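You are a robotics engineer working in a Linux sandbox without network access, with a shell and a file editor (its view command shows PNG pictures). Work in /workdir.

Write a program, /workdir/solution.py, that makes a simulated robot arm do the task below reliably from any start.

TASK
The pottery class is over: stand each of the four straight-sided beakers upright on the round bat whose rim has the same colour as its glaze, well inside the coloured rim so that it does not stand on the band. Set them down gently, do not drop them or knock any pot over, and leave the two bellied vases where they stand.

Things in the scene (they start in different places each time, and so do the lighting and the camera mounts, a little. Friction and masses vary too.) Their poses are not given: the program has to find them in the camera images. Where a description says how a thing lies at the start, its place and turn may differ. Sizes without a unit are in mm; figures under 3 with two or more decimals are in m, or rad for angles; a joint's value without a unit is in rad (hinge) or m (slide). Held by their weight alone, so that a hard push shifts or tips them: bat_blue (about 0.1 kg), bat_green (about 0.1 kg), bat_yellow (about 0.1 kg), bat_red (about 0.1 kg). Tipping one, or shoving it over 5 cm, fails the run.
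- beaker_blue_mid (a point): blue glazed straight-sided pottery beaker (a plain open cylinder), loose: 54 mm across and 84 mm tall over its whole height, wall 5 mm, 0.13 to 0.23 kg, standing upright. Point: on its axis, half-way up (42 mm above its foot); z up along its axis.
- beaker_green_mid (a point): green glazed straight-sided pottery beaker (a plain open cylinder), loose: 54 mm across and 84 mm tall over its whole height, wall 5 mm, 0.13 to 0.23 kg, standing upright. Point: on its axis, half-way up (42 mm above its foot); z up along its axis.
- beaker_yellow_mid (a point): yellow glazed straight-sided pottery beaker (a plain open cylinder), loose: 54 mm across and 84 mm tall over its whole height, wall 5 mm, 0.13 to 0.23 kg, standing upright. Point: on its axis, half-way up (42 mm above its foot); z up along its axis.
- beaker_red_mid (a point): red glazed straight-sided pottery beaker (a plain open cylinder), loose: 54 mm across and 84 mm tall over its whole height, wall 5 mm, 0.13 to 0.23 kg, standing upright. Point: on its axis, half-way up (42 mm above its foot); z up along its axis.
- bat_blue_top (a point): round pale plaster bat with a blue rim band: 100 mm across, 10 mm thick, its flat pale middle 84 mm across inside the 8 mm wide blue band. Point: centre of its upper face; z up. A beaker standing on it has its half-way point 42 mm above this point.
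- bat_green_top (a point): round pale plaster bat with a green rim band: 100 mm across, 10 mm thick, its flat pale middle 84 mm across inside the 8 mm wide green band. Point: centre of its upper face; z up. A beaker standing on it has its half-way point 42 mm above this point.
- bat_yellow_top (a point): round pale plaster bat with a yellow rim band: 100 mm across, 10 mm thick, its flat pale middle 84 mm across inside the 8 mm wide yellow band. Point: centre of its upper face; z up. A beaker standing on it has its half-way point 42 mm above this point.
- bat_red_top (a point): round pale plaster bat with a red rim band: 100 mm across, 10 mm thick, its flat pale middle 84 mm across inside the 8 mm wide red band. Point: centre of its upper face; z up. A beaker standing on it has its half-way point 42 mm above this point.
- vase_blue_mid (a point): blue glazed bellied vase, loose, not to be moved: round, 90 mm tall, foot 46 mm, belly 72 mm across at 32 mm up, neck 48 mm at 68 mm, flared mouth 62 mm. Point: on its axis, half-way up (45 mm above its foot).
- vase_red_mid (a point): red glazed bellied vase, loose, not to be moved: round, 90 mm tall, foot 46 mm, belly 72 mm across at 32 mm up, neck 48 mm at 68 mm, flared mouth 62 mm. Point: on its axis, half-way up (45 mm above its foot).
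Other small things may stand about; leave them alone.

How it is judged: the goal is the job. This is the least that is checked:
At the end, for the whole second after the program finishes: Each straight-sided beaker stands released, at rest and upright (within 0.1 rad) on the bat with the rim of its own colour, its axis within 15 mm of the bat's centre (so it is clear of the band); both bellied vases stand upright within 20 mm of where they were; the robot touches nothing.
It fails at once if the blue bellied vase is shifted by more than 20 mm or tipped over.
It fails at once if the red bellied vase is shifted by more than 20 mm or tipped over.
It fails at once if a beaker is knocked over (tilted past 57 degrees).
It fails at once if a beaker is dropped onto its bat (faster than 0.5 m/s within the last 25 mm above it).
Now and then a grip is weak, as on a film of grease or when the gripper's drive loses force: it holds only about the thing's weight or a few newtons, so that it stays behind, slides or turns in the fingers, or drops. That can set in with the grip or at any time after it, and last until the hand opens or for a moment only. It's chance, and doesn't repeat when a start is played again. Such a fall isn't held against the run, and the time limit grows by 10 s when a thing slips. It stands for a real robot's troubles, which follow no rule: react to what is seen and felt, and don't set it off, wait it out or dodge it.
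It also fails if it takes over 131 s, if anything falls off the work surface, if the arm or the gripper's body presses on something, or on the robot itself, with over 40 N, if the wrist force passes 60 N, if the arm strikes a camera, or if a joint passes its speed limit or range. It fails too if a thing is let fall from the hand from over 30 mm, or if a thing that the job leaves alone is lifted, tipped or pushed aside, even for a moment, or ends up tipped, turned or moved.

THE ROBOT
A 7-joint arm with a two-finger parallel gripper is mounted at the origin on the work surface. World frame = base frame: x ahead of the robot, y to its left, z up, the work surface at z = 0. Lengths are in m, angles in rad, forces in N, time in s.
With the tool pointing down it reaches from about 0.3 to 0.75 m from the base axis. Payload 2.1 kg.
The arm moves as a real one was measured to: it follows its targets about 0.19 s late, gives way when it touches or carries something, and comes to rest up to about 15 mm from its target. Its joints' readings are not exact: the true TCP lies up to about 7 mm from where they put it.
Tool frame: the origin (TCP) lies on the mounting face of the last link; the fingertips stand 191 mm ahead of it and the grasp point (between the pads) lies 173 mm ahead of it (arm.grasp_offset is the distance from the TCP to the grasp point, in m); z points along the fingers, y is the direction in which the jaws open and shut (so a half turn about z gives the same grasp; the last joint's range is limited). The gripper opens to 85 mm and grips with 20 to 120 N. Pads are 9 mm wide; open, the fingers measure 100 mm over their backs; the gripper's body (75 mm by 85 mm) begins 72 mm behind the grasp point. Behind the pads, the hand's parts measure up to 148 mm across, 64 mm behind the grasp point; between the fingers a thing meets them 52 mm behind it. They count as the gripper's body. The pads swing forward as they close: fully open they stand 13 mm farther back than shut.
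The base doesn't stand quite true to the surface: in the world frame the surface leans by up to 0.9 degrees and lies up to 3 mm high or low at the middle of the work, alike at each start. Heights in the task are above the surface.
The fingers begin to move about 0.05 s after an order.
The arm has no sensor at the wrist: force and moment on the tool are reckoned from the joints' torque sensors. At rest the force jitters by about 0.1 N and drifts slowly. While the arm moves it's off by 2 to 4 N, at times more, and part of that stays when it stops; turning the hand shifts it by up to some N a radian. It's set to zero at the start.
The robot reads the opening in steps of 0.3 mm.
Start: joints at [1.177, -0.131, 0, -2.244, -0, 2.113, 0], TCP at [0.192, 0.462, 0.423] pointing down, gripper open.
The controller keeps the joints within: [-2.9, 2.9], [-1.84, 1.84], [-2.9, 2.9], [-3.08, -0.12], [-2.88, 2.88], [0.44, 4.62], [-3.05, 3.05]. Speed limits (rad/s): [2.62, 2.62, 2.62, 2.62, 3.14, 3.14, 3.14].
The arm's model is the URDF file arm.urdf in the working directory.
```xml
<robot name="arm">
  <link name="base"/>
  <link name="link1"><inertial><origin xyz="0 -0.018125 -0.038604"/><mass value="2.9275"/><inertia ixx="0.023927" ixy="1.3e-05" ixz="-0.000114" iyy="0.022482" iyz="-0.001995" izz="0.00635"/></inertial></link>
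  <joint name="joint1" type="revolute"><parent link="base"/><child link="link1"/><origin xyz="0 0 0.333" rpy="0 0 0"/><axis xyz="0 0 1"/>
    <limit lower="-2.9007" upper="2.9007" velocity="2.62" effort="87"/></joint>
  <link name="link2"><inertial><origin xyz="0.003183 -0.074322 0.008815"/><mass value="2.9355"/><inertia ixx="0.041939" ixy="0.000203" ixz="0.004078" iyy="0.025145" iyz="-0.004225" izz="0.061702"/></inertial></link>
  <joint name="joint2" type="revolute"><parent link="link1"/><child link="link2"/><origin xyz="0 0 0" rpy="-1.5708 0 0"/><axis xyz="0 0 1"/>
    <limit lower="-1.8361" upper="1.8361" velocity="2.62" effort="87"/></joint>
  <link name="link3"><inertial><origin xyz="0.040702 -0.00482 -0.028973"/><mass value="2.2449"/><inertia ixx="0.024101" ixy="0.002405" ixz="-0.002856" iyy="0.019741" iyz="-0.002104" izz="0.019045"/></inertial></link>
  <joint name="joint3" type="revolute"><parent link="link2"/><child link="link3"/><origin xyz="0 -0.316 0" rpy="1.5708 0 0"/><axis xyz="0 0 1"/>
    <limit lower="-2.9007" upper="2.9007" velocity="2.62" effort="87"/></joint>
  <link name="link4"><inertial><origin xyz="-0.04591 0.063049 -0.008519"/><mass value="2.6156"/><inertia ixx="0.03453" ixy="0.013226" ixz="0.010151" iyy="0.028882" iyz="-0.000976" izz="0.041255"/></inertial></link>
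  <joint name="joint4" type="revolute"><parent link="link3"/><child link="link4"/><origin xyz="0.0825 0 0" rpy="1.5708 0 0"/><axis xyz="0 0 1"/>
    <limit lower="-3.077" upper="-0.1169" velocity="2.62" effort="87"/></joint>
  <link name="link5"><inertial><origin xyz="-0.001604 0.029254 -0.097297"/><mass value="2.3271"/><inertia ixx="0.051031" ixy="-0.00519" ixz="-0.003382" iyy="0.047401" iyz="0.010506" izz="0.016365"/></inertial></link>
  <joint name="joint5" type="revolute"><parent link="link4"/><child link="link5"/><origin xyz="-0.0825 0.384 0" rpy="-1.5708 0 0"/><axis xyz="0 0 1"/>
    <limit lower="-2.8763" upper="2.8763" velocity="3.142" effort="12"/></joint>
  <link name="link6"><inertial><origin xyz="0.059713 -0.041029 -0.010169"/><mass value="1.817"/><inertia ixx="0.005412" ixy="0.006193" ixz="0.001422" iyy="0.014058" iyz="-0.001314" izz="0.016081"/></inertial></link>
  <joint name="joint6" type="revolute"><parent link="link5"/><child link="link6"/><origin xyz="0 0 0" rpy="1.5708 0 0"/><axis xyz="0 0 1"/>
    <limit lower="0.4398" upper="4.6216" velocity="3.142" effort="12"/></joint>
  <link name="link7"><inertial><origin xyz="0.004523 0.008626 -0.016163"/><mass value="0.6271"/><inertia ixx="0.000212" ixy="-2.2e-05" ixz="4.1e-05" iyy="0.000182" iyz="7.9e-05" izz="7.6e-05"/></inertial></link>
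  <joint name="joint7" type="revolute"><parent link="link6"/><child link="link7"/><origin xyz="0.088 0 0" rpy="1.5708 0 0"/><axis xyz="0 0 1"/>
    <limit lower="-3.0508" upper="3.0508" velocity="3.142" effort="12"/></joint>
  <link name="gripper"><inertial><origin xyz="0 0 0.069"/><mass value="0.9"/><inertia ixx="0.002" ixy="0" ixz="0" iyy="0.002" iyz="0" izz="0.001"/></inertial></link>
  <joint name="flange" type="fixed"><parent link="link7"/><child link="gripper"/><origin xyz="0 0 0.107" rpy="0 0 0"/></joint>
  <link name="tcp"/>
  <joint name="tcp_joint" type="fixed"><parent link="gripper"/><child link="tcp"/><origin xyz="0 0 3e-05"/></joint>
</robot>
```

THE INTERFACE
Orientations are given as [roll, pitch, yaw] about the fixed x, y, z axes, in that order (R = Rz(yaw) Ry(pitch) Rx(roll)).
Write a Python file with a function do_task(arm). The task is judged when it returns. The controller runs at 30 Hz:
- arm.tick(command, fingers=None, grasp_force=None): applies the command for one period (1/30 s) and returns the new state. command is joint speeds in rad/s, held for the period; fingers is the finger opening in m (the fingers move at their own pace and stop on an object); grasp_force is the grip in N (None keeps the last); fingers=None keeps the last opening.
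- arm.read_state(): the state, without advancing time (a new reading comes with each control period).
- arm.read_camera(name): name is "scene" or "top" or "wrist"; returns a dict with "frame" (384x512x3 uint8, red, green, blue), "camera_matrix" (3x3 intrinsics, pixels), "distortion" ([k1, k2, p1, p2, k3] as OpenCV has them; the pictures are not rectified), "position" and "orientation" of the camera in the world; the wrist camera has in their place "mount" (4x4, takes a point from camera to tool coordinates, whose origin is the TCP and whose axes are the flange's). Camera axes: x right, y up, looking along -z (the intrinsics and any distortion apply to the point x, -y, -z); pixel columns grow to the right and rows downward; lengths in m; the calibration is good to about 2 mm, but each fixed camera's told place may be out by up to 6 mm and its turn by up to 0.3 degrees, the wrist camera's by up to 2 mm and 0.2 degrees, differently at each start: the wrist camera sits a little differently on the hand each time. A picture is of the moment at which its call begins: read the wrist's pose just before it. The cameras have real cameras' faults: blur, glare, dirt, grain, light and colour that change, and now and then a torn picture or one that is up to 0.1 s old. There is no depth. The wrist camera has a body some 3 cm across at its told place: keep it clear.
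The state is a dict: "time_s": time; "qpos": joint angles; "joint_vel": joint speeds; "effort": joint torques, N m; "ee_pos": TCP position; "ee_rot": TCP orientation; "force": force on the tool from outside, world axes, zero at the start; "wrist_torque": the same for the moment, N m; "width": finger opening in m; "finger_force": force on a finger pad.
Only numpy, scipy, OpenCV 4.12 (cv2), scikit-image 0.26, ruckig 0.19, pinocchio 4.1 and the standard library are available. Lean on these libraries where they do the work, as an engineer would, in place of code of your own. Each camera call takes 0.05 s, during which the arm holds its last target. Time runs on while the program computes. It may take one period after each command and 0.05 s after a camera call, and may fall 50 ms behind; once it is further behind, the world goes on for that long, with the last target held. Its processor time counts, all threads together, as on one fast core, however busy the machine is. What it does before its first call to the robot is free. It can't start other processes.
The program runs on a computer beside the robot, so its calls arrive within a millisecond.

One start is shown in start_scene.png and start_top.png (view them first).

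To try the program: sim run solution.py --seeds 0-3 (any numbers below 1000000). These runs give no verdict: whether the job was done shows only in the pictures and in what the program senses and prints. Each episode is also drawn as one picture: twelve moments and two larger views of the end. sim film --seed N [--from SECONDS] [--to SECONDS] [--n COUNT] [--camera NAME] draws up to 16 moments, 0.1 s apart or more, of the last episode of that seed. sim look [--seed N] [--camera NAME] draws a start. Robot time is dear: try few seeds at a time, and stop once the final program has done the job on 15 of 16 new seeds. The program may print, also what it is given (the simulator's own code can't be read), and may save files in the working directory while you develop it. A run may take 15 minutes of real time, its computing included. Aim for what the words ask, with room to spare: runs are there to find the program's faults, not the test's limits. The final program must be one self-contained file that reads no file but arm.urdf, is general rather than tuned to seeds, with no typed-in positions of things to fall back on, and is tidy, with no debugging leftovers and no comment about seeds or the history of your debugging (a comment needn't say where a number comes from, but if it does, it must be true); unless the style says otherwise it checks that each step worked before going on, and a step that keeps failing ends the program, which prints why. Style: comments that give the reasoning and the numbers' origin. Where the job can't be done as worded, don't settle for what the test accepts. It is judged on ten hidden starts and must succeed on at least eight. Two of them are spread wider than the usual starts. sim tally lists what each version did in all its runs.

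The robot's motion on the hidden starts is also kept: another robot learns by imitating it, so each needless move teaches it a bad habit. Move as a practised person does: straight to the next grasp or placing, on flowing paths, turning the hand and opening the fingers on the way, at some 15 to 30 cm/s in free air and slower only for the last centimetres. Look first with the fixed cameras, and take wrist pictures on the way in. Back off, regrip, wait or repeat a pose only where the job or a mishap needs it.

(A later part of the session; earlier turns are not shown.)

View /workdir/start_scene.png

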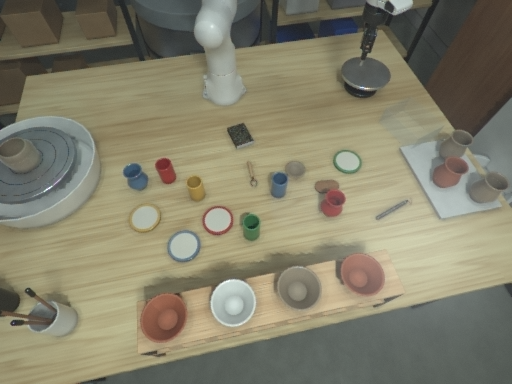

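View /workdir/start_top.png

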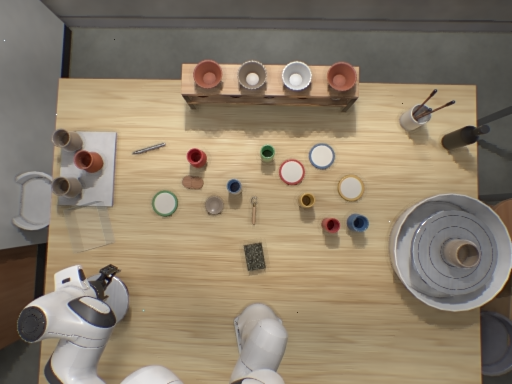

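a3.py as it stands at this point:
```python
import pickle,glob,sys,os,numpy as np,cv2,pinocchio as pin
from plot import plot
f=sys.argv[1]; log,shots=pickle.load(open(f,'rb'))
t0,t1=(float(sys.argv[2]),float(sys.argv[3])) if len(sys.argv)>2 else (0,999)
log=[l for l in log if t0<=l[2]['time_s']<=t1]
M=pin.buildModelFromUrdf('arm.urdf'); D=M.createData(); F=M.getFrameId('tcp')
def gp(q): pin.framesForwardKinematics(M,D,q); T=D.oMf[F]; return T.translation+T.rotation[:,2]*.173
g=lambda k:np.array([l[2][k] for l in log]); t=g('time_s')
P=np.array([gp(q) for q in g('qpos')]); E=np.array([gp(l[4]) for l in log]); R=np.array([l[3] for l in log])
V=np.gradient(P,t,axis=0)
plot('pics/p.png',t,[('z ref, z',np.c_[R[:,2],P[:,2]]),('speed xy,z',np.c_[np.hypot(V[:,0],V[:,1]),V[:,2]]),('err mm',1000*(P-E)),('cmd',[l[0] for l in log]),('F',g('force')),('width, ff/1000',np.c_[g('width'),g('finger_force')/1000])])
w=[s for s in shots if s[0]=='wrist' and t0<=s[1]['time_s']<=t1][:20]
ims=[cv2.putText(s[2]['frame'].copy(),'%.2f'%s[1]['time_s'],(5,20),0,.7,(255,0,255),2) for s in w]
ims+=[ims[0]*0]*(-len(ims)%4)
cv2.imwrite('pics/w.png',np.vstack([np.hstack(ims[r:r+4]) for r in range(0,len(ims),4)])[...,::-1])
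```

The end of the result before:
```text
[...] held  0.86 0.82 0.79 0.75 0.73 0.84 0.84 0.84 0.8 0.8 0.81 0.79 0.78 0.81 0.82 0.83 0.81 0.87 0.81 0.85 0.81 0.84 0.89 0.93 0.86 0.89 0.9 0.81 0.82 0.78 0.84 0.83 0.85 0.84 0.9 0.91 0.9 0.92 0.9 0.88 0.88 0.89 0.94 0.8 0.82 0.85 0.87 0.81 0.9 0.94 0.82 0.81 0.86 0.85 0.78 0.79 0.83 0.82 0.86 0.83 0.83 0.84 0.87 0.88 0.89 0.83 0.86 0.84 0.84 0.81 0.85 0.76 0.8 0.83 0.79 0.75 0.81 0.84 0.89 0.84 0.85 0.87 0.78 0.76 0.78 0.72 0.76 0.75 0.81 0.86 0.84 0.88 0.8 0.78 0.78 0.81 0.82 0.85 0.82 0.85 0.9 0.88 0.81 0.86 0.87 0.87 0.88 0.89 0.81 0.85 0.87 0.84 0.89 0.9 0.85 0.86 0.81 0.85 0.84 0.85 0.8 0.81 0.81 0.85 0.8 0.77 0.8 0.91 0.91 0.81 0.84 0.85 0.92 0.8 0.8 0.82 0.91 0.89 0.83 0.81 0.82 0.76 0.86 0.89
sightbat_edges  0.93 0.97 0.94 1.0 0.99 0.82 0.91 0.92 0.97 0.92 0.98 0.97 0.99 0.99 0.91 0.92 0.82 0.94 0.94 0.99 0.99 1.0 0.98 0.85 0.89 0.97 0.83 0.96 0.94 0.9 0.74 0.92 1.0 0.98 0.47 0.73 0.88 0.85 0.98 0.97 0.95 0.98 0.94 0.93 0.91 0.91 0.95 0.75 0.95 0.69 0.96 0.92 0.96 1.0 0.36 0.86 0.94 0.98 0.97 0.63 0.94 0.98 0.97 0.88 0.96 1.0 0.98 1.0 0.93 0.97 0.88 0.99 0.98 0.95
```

```bash
cd /workdir; sed -n '/^seed 4/,/^seed 5/p' o1.txt | sed -n '28,75p'; python3 a3.py data/r_16859434.pkl 14.5 24; python3 - <<'E'
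import pickle
log,sh=pickle.load(open('/workdir/data/r_16859434.pkl','rb'))
for l in log:
    s=l[2]
    if 15.3<s['time_s']<18.2: print(round(s['time_s'],2),round(s['width'],4),round(s['finger_force'],1),s['force'].round(1),(l[3]*1000).round(),(s['ee_pos'][2]*1000-173).round(1))
E
```

View /workdir/pics/w.png

```text
       touch 12.66 1.9 1.5 [-1.4 -1.6 -1.1  1.5  0.9  6.7]
       check yellow [ 2.4  1.6 -4. ] 0.024 0.93 0.94
    The yellow beaker stands 2.9 mm from the centre of its bat.
       sight beaker_edges 13.93 [ 561. -196.  161.] [ 518.4 -234.6    5.2] 0.86
       sight beaker_edges 14.24 [ 522. -226.  134.] [ 519.5 -234.4    6.9] 0.97
       sight beaker_edges 14.56 [ 519. -231.   87.] [ 520.1 -232.9    6.2] 0.93
       held 15.71 [  1.1   1.8 245.9] 0.022 0.87
    The blue beaker, at 17.9 s: it slid in the fingers as it was lifted.
       sight beaker_edges 18.02 [ 521. -234.   70.] [ 518.3 -235.3    5.2] 0.36
       sight beaker_edges 18.34 [ 520. -233.   69.] [ 517.8 -229.4    7. ] 0.43
       sight beaker_edges 18.66 [ 519. -233.   61.] [ 507.8 -220.3    8.6] 0.29
       sight beaker_edges 18.98 [ 518. -233.   59.] [ 499.2 -226.6    9.2] 0.37
       sight beaker_edges 19.29 [ 519. -233.   58.] [ 505.8 -224.8    8.8] 0.31
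       sight beaker_edges 19.61 [ 519. -233.   58.] [ 505.9 -224.6    8.3] 0.35
       sight beaker_edges 19.93 [ 519. -233.   58.] [ 506.  -224.8    8.5] 0.34
       sight beaker_edges 20.24 [ 519. -233.   58.] [ 505.8 -224.6    8.3] 0.33
       sight beaker_edges 20.56 [ 519. -233.   58.] [ 506.1 -224.9    8.6] 0.35
       sight beaker_edges 20.88 [ 519. -233.   58.] [ 505.8 -224.7    8.4] 0.29
       sight beaker_edges 21.19 [ 520. -233.   58.] [ 506.4 -224.9    8.4] 0.37
       sight beaker_edges 21.51 [ 520. -233.   59.] [ 505.8 -226.2    9.2] 0.33
    The blue beaker, at 21.6 s: the hand could not home in on it.
       search [ 451.3 -186.3    2.8] 0.97
       check blue [ -26.6 -426.3  -13.5] 0.019 0.98 0.0
       sight beaker_edges 23.57 [ 522. -234.  195.] [ 451.4 -186.5    3.4] 0.98
       sight beaker_edges 23.89 [ 513. -229.  186.] [ 451.5 -186.3    2.9] 0.98
       sight beaker_edges 24.21 [ 476. -200.  168.] [ 452.9 -185.5    2.3] 0.95
       sight beaker_edges 24.52 [ 453. -186.  144.] [ 453.1 -184.7    4.7] 0.97
       sight beaker_edges 24.84 [ 452. -185.   95.] [ 453.5 -184.1   -1.2] 0.93
       held 26.09 [  2.4   1.7 224.5] 0.014 0.78
       held 26.57 [  2.7   1.1 224.2] 0.013 0.76
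       held 27.09 [  2.7   1.2 223.7] 0.012 0.78
       held 27.57 [  2.1   1.4 223.8] 0.015 0.72
       held 27.89 [  2.8   1.  223.8] 0.01 0.76
       sight bat_edges 27.89 [496. 223. 104.] [505.5 257.5  10.9] 0.75
       held 28.21 [  3.2   1.1 224.2] 0.011 0.75
       sight bat_edges 28.21 [500. 252.  79.] [506.7 259.6  12.5] 0.95
       touch 29.01 -1.4 1.1 [ 0.3  0.3 -0.3  2.1 13.2  0.3]
       check blue [ 0.7 -0.3 -3.9] 0.02 0.84 0.98
    The blue beaker stands 0.8 mm from the centre of its bat.
       sight beaker_edges 30.81 [634.  80. 161.] [676.7  27.2   2.1] 0.88
       sight beaker_edges 31.12 [665.  39. 129.] [673.5  27.5   3.9] 0.97
       sight beaker_edges 31.44 [675.  30.  81.] [672.9  28.    4.5] 0.88
       held 32.59 [-1.000e-01  1.600e+00  2.289e+02] 0.014 0.81
       held 33.11 [  0.4   1.5 229.1] 0.012 0.86
       held 33.42 [2.000e-01 1.000e+00 2.293e+02] 0.016 0.84
       sight bat_edges 33.42 [639. 186. 110.] [636.3 254.7  -1.2] 0.69
       held 33.74 [ -0.6   2.2 228.5] 0.024 0.88
       sight bat_edges 33.74 [629. 240.  95.] [638.1 251.2  10. ] 0.96
15.32 0.0536 54.2 [2.4 1.1 0.9] [ 520. -233.   65. 1177.] 60.3
15.36 0.0543 27.5 [ 2.   1.  -0.4] [ 520. -233.   69. 1177.] 60.3
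15.39 0.0546 11.8 [ 0.8  1.2 -0. ] [ 520. -233.   74. 1177.] 60.2
15.43 0.0546 10.0 [1.3 1.4 0.5] [ 520. -233.   80. 1177.] 60.3
15.46 0.0549 8.6 [ 1.3  1.9 -0.9] [ 520. -233.   86. 1177.] 60.8
15.49 0.0549 5.5 [ 2.  -0.3 -2.4] [ 520. -233.   92. 1177.] 61.8
15.53 0.0539 1.8 [ 2.5  0.2 -2.2] [ 520. -233.   98. 1177.] 63.7
15.56 0.0523 7.6 [ 1.7  1.  -2.7] [ 520. -232.  103. 1177.] 66.5
15.59 0.0523 5.4 [ 2.3  1.2 -1.7] [ 520. -231.  106. 1177.] 70.0
15.62 0.0523 4.7 [ 2.3  1.6 -2.8] [ 520. -229.  111. 1177.] 74.2
15.71 0.0523 8.3 [ 1.4  0.2 -2.1] [ 520. -224.  113. 1177.] 86.2
15.74 0.0523 8.6 [ 1.5  2.1 -1.1] [ 519. -221.  113. 1177.] 91.0
15.78 0.052 8.7 [-0.5 -0.3  0.7] [ 519. -218.  113. 1177.] 95.4
15.81 0.052 8.7 [ 0.5 -1.5 -1.6] [ 519. -215.  113. 1177.] 99.2
15.84 0.052 8.7 [ 1.9 -0.3 -1. ] [ 519. -214.  113. 1177.] 102.3
15.88 0.0517 8.7 [ 3.  -1.4  0.6] [ 519. -213.  113. 1177.] 104.7
15.91 0.0513 8.7 [ 3.9  0.3 -2.4] [ 519. -213.  113. 1177.] 106.4
15.94 0.051 7.1 [1.4 0.6 0.2] [ 519. -213.  113. 1177.] 107.5
15.97 0.0432 1.4 [ 0.8  1.  -0.4] [ 519. -213.  113. 1177.] 108.8
16.01 0.0354 0.2 [ 3.8 -0.7  1. ] [ 519. -215.  113. 1177.] 110.1
16.04 0.0276 0.2 [ 2.4 -0.2 -0.2] [ 519. -217.  112. 1177.] 111.0
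16.07 0.0195 0.2 [ 1.1 -0.3  0.8] [ 519. -220.  111. 1177.] 111.4
16.11 0.0114 3.4 [ 1.9 -0.2 -0.6] [ 520. -223.  110. 1177.] 111.6
16.14 0.0055 6.7 [ 2.3 -0.1  1.7] [ 520. -226.  108. 1177.] 111.6
16.18 0.0039 8.9 [-0.1  0.5 -1.8] [ 520. -229.  106. 1177.] 111.7
16.21 0.001 2.4 [-0.7  1.9  3.4] [ 520. -231.  103. 1177.] 111.3
16.24 0.0 2.9 [-0.3  0.4  4. ] [ 520. -233.  101. 1177.] 110.8
16.27 0.0 0.0 [3.3 0.6 1.3] [ 520. -233.   98. 1177.] 110.1
16.31 0.0 0.0 [2.2 1.4 1.6] [ 520. -233.   96. 1177.] 109.0
16.34 0.0 0.0 [1.8 2.2 1.2] [ 520. -233.   94. 1177.] 107.4
16.38 0.0 0.0 [ 1.   1.3 -0.1] [ 520. -233.   92. 1177.] 105.5
16.41 0.0 0.0 [0.1 1.3 3.6] [ 520. -233.   90. 1177.] 103.3
16.44 0.0 0.0 [3.5 3.2 1.9] [ 520. -233.   89. 1177.] 100.9
16.48 0.0 0.0 [1.8 1.1 2.3] [ 520. -233.   88. 1177.] 98.4
16.51 0.0 0.0 [ 2.6  2.9 -0.5] [ 520. -233.   87. 1177.] 96.0
16.54 0.0 0.0 [2.3 2.5 0.7] [ 520. -233.   86. 1177.] 93.7
16.57 0.0 0.0 [2.9 3.6 0.3] [ 520. -233.   86. 1177.] 91.6
16.61 0.0 0.0 [2.2 1.6 2. ] [ 520. -233.   85. 1177.] 89.8
16.64 0.0 0.0 [1.  0.3 0.1] [ 520. -233.   84. 1177.] 88.2
16.68 0.0 0.0 [2.  0.2 2.6] [ 520. -233.   83. 1177.] 86.9
16.71 0.0 0.0 [ 2.4 -0.4  1.4] [ 520. -233.   82. 1177.] 85.8
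16.74 0.0 0.0 [1.2 1.3 1. ] [ 520. -233.   82. 1177.] 84.8
16.77 0.0 0.0 [1.4 0.3 1.1] [ 520. -233.   81. 1177.] 84.0
16.81 0.0 0.0 [1.9 0.8 1.2] [ 520. -233.   80. 1177.] 83.3
16.84 0.0 0.0 [1.1 0.7 1.1] [ 520. -233.   79. 1177.] 82.7
16.88 0.0 0.0 [ 0.  -0.8  0.5] [ 520. -233.   78. 1177.] 82.1
16.91 0.0 0.0 [-0.3 -0.6  1.6] [ 520. -233.   77. 1177.] 81.6
16.94 0.0 0.0 [-0.2  0.6  1.3] [ 520. -233.   77. 1177.] 81.1
16.98 0.0 0.0 [-0.3  0.8  2.3] [ 520. -233.   76. 1177.] 80.5
17.01 0.0 0.0 [0.4 1.5 1.9] [ 520. -233.   75. 1177.] 79.9
17.04 0.0 0.0 [0.8 2.4 1.5] [ 520. -233.   74. 1177.] 79.3
17.07 0.0 0.0 [1.4 3.6 2.8] [ 520. -233.   73. 1177.] 78.7
17.11 0.0 0.0 [0.2 2.  2.5] [ 520. -233.   72. 1177.] 78.1
17.14 0.0 0.0 [0.4 0.7 2.4] [ 520. -233.   72. 1177.] 77.3
17.18 0.0 0.0 [-0.2  0.3  2. ] [ 520. -233.   71. 1177.] 76.6
17.21 0.0 0.0 [ 2.  -0.7  1.8] [ 520. -233.   70. 1177.] 75.8
17.24 0.0 0.0 [3.1 0.  0.6] [ 520. -233.   70. 1177.] 75.0
17.27 0.0 0.0 [2.  1.4 0.4] [ 520. -233.   70. 1177.] 74.2
17.31 0.0 0.0 [0.7 2.1 2.2] [ 520. -233.   70. 1177.] 73.4
17.34 0.0 0.0 [2.2 2.5 1.6] [ 520. -233.   70. 1177.] 72.6
17.38 0.0 0.0 [3.  2.8 2.2] [ 520. -233.   70. 1177.] 71.8
17.41 0.0 0.0 [3.3 0.6 0.5] [ 520. -233.   70. 1177.] 71.2
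17.44 0.0013 0.0 [3.6 1.7 1.7] [ 520. -233.   71. 1177.] 70.6
17.48 0.0058 0.3 [4.1 1.1 1.4] [ 520. -233.   71. 1177.] 70.2
17.51 0.011 0.4 [4.9 1.5 1.5] [ 520. -233.   72. 1177.] 70.1
17.54 0.0159 0.2 [3.5 2.3 1.5] [ 520. -233.   72. 1177.] 70.1
17.57 0.0208 0.1 [3.5 2.1 1. ] [ 520. -233.   72. 1177.] 70.1
17.61 0.026 0.1 [3.5 2.5 1.3] [ 520. -233.   72. 1177.] 70.1
17.64 0.0309 0.1 [3.4 2.4 1.2] [ 520. -233.   72. 1177.] 70.1
17.68 0.0361 0.1 [3.9 2.5 1.4] [ 520. -233.   72. 1177.] 70.1
17.71 0.041 0.1 [3.5 2.7 1.1] [ 520. -233.   72. 1177.] 70.1
17.74 0.0458 0.1 [3.8 2.1 0.7] [ 520. -233.   72. 1177.] 70.1
17.77 0.051 0.1 [3.8 1.9 0.8] [ 520. -233.   72. 1177.] 70.0
17.81 0.0559 0.1 [4.  2.4 1.4] [ 520. -233.   72. 1177.] 70.0
17.84 0.0608 0.1 [3.3 2.2 1.9] [ 520. -233.   72. 1177.] 69.9
17.88 0.066 0.1 [3.  2.2 1.7] [ 520. -233.   72. 1177.] 69.9
17.91 0.0708 0.1 [3.3 2.2 1.7] [ 520. -233.   72. 1177.] 69.9
17.94 0.076 0.1 [3.1 2.2 1.4] [ 520. -233.   72. 1177.] 69.9
18.02 0.0848 0.1 [3.3 1.2 1.2] [ 520. -233.   71. 1177.] 70.0
18.06 0.0848 0.1 [2.7 1.  1.8] [ 520. -233.   71. 1177.] 70.0
18.09 0.0851 0.1 [3.5 0.8 1.2] [ 520. -233.   70. 1177.] 70.1
18.12 0.0851 0.1 [4.1 1.  1.6] [ 520. -233.   69. 1177.] 70.1
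18.16 0.0851 0.1 [3.8 0.7 1. ] [ 520. -233.   68. 1177.] 70.1
18.19 0.0851 0.2 [ 3.6 -0.6  1.7] [ 520. -233.   67. 1177.] 70.0
```

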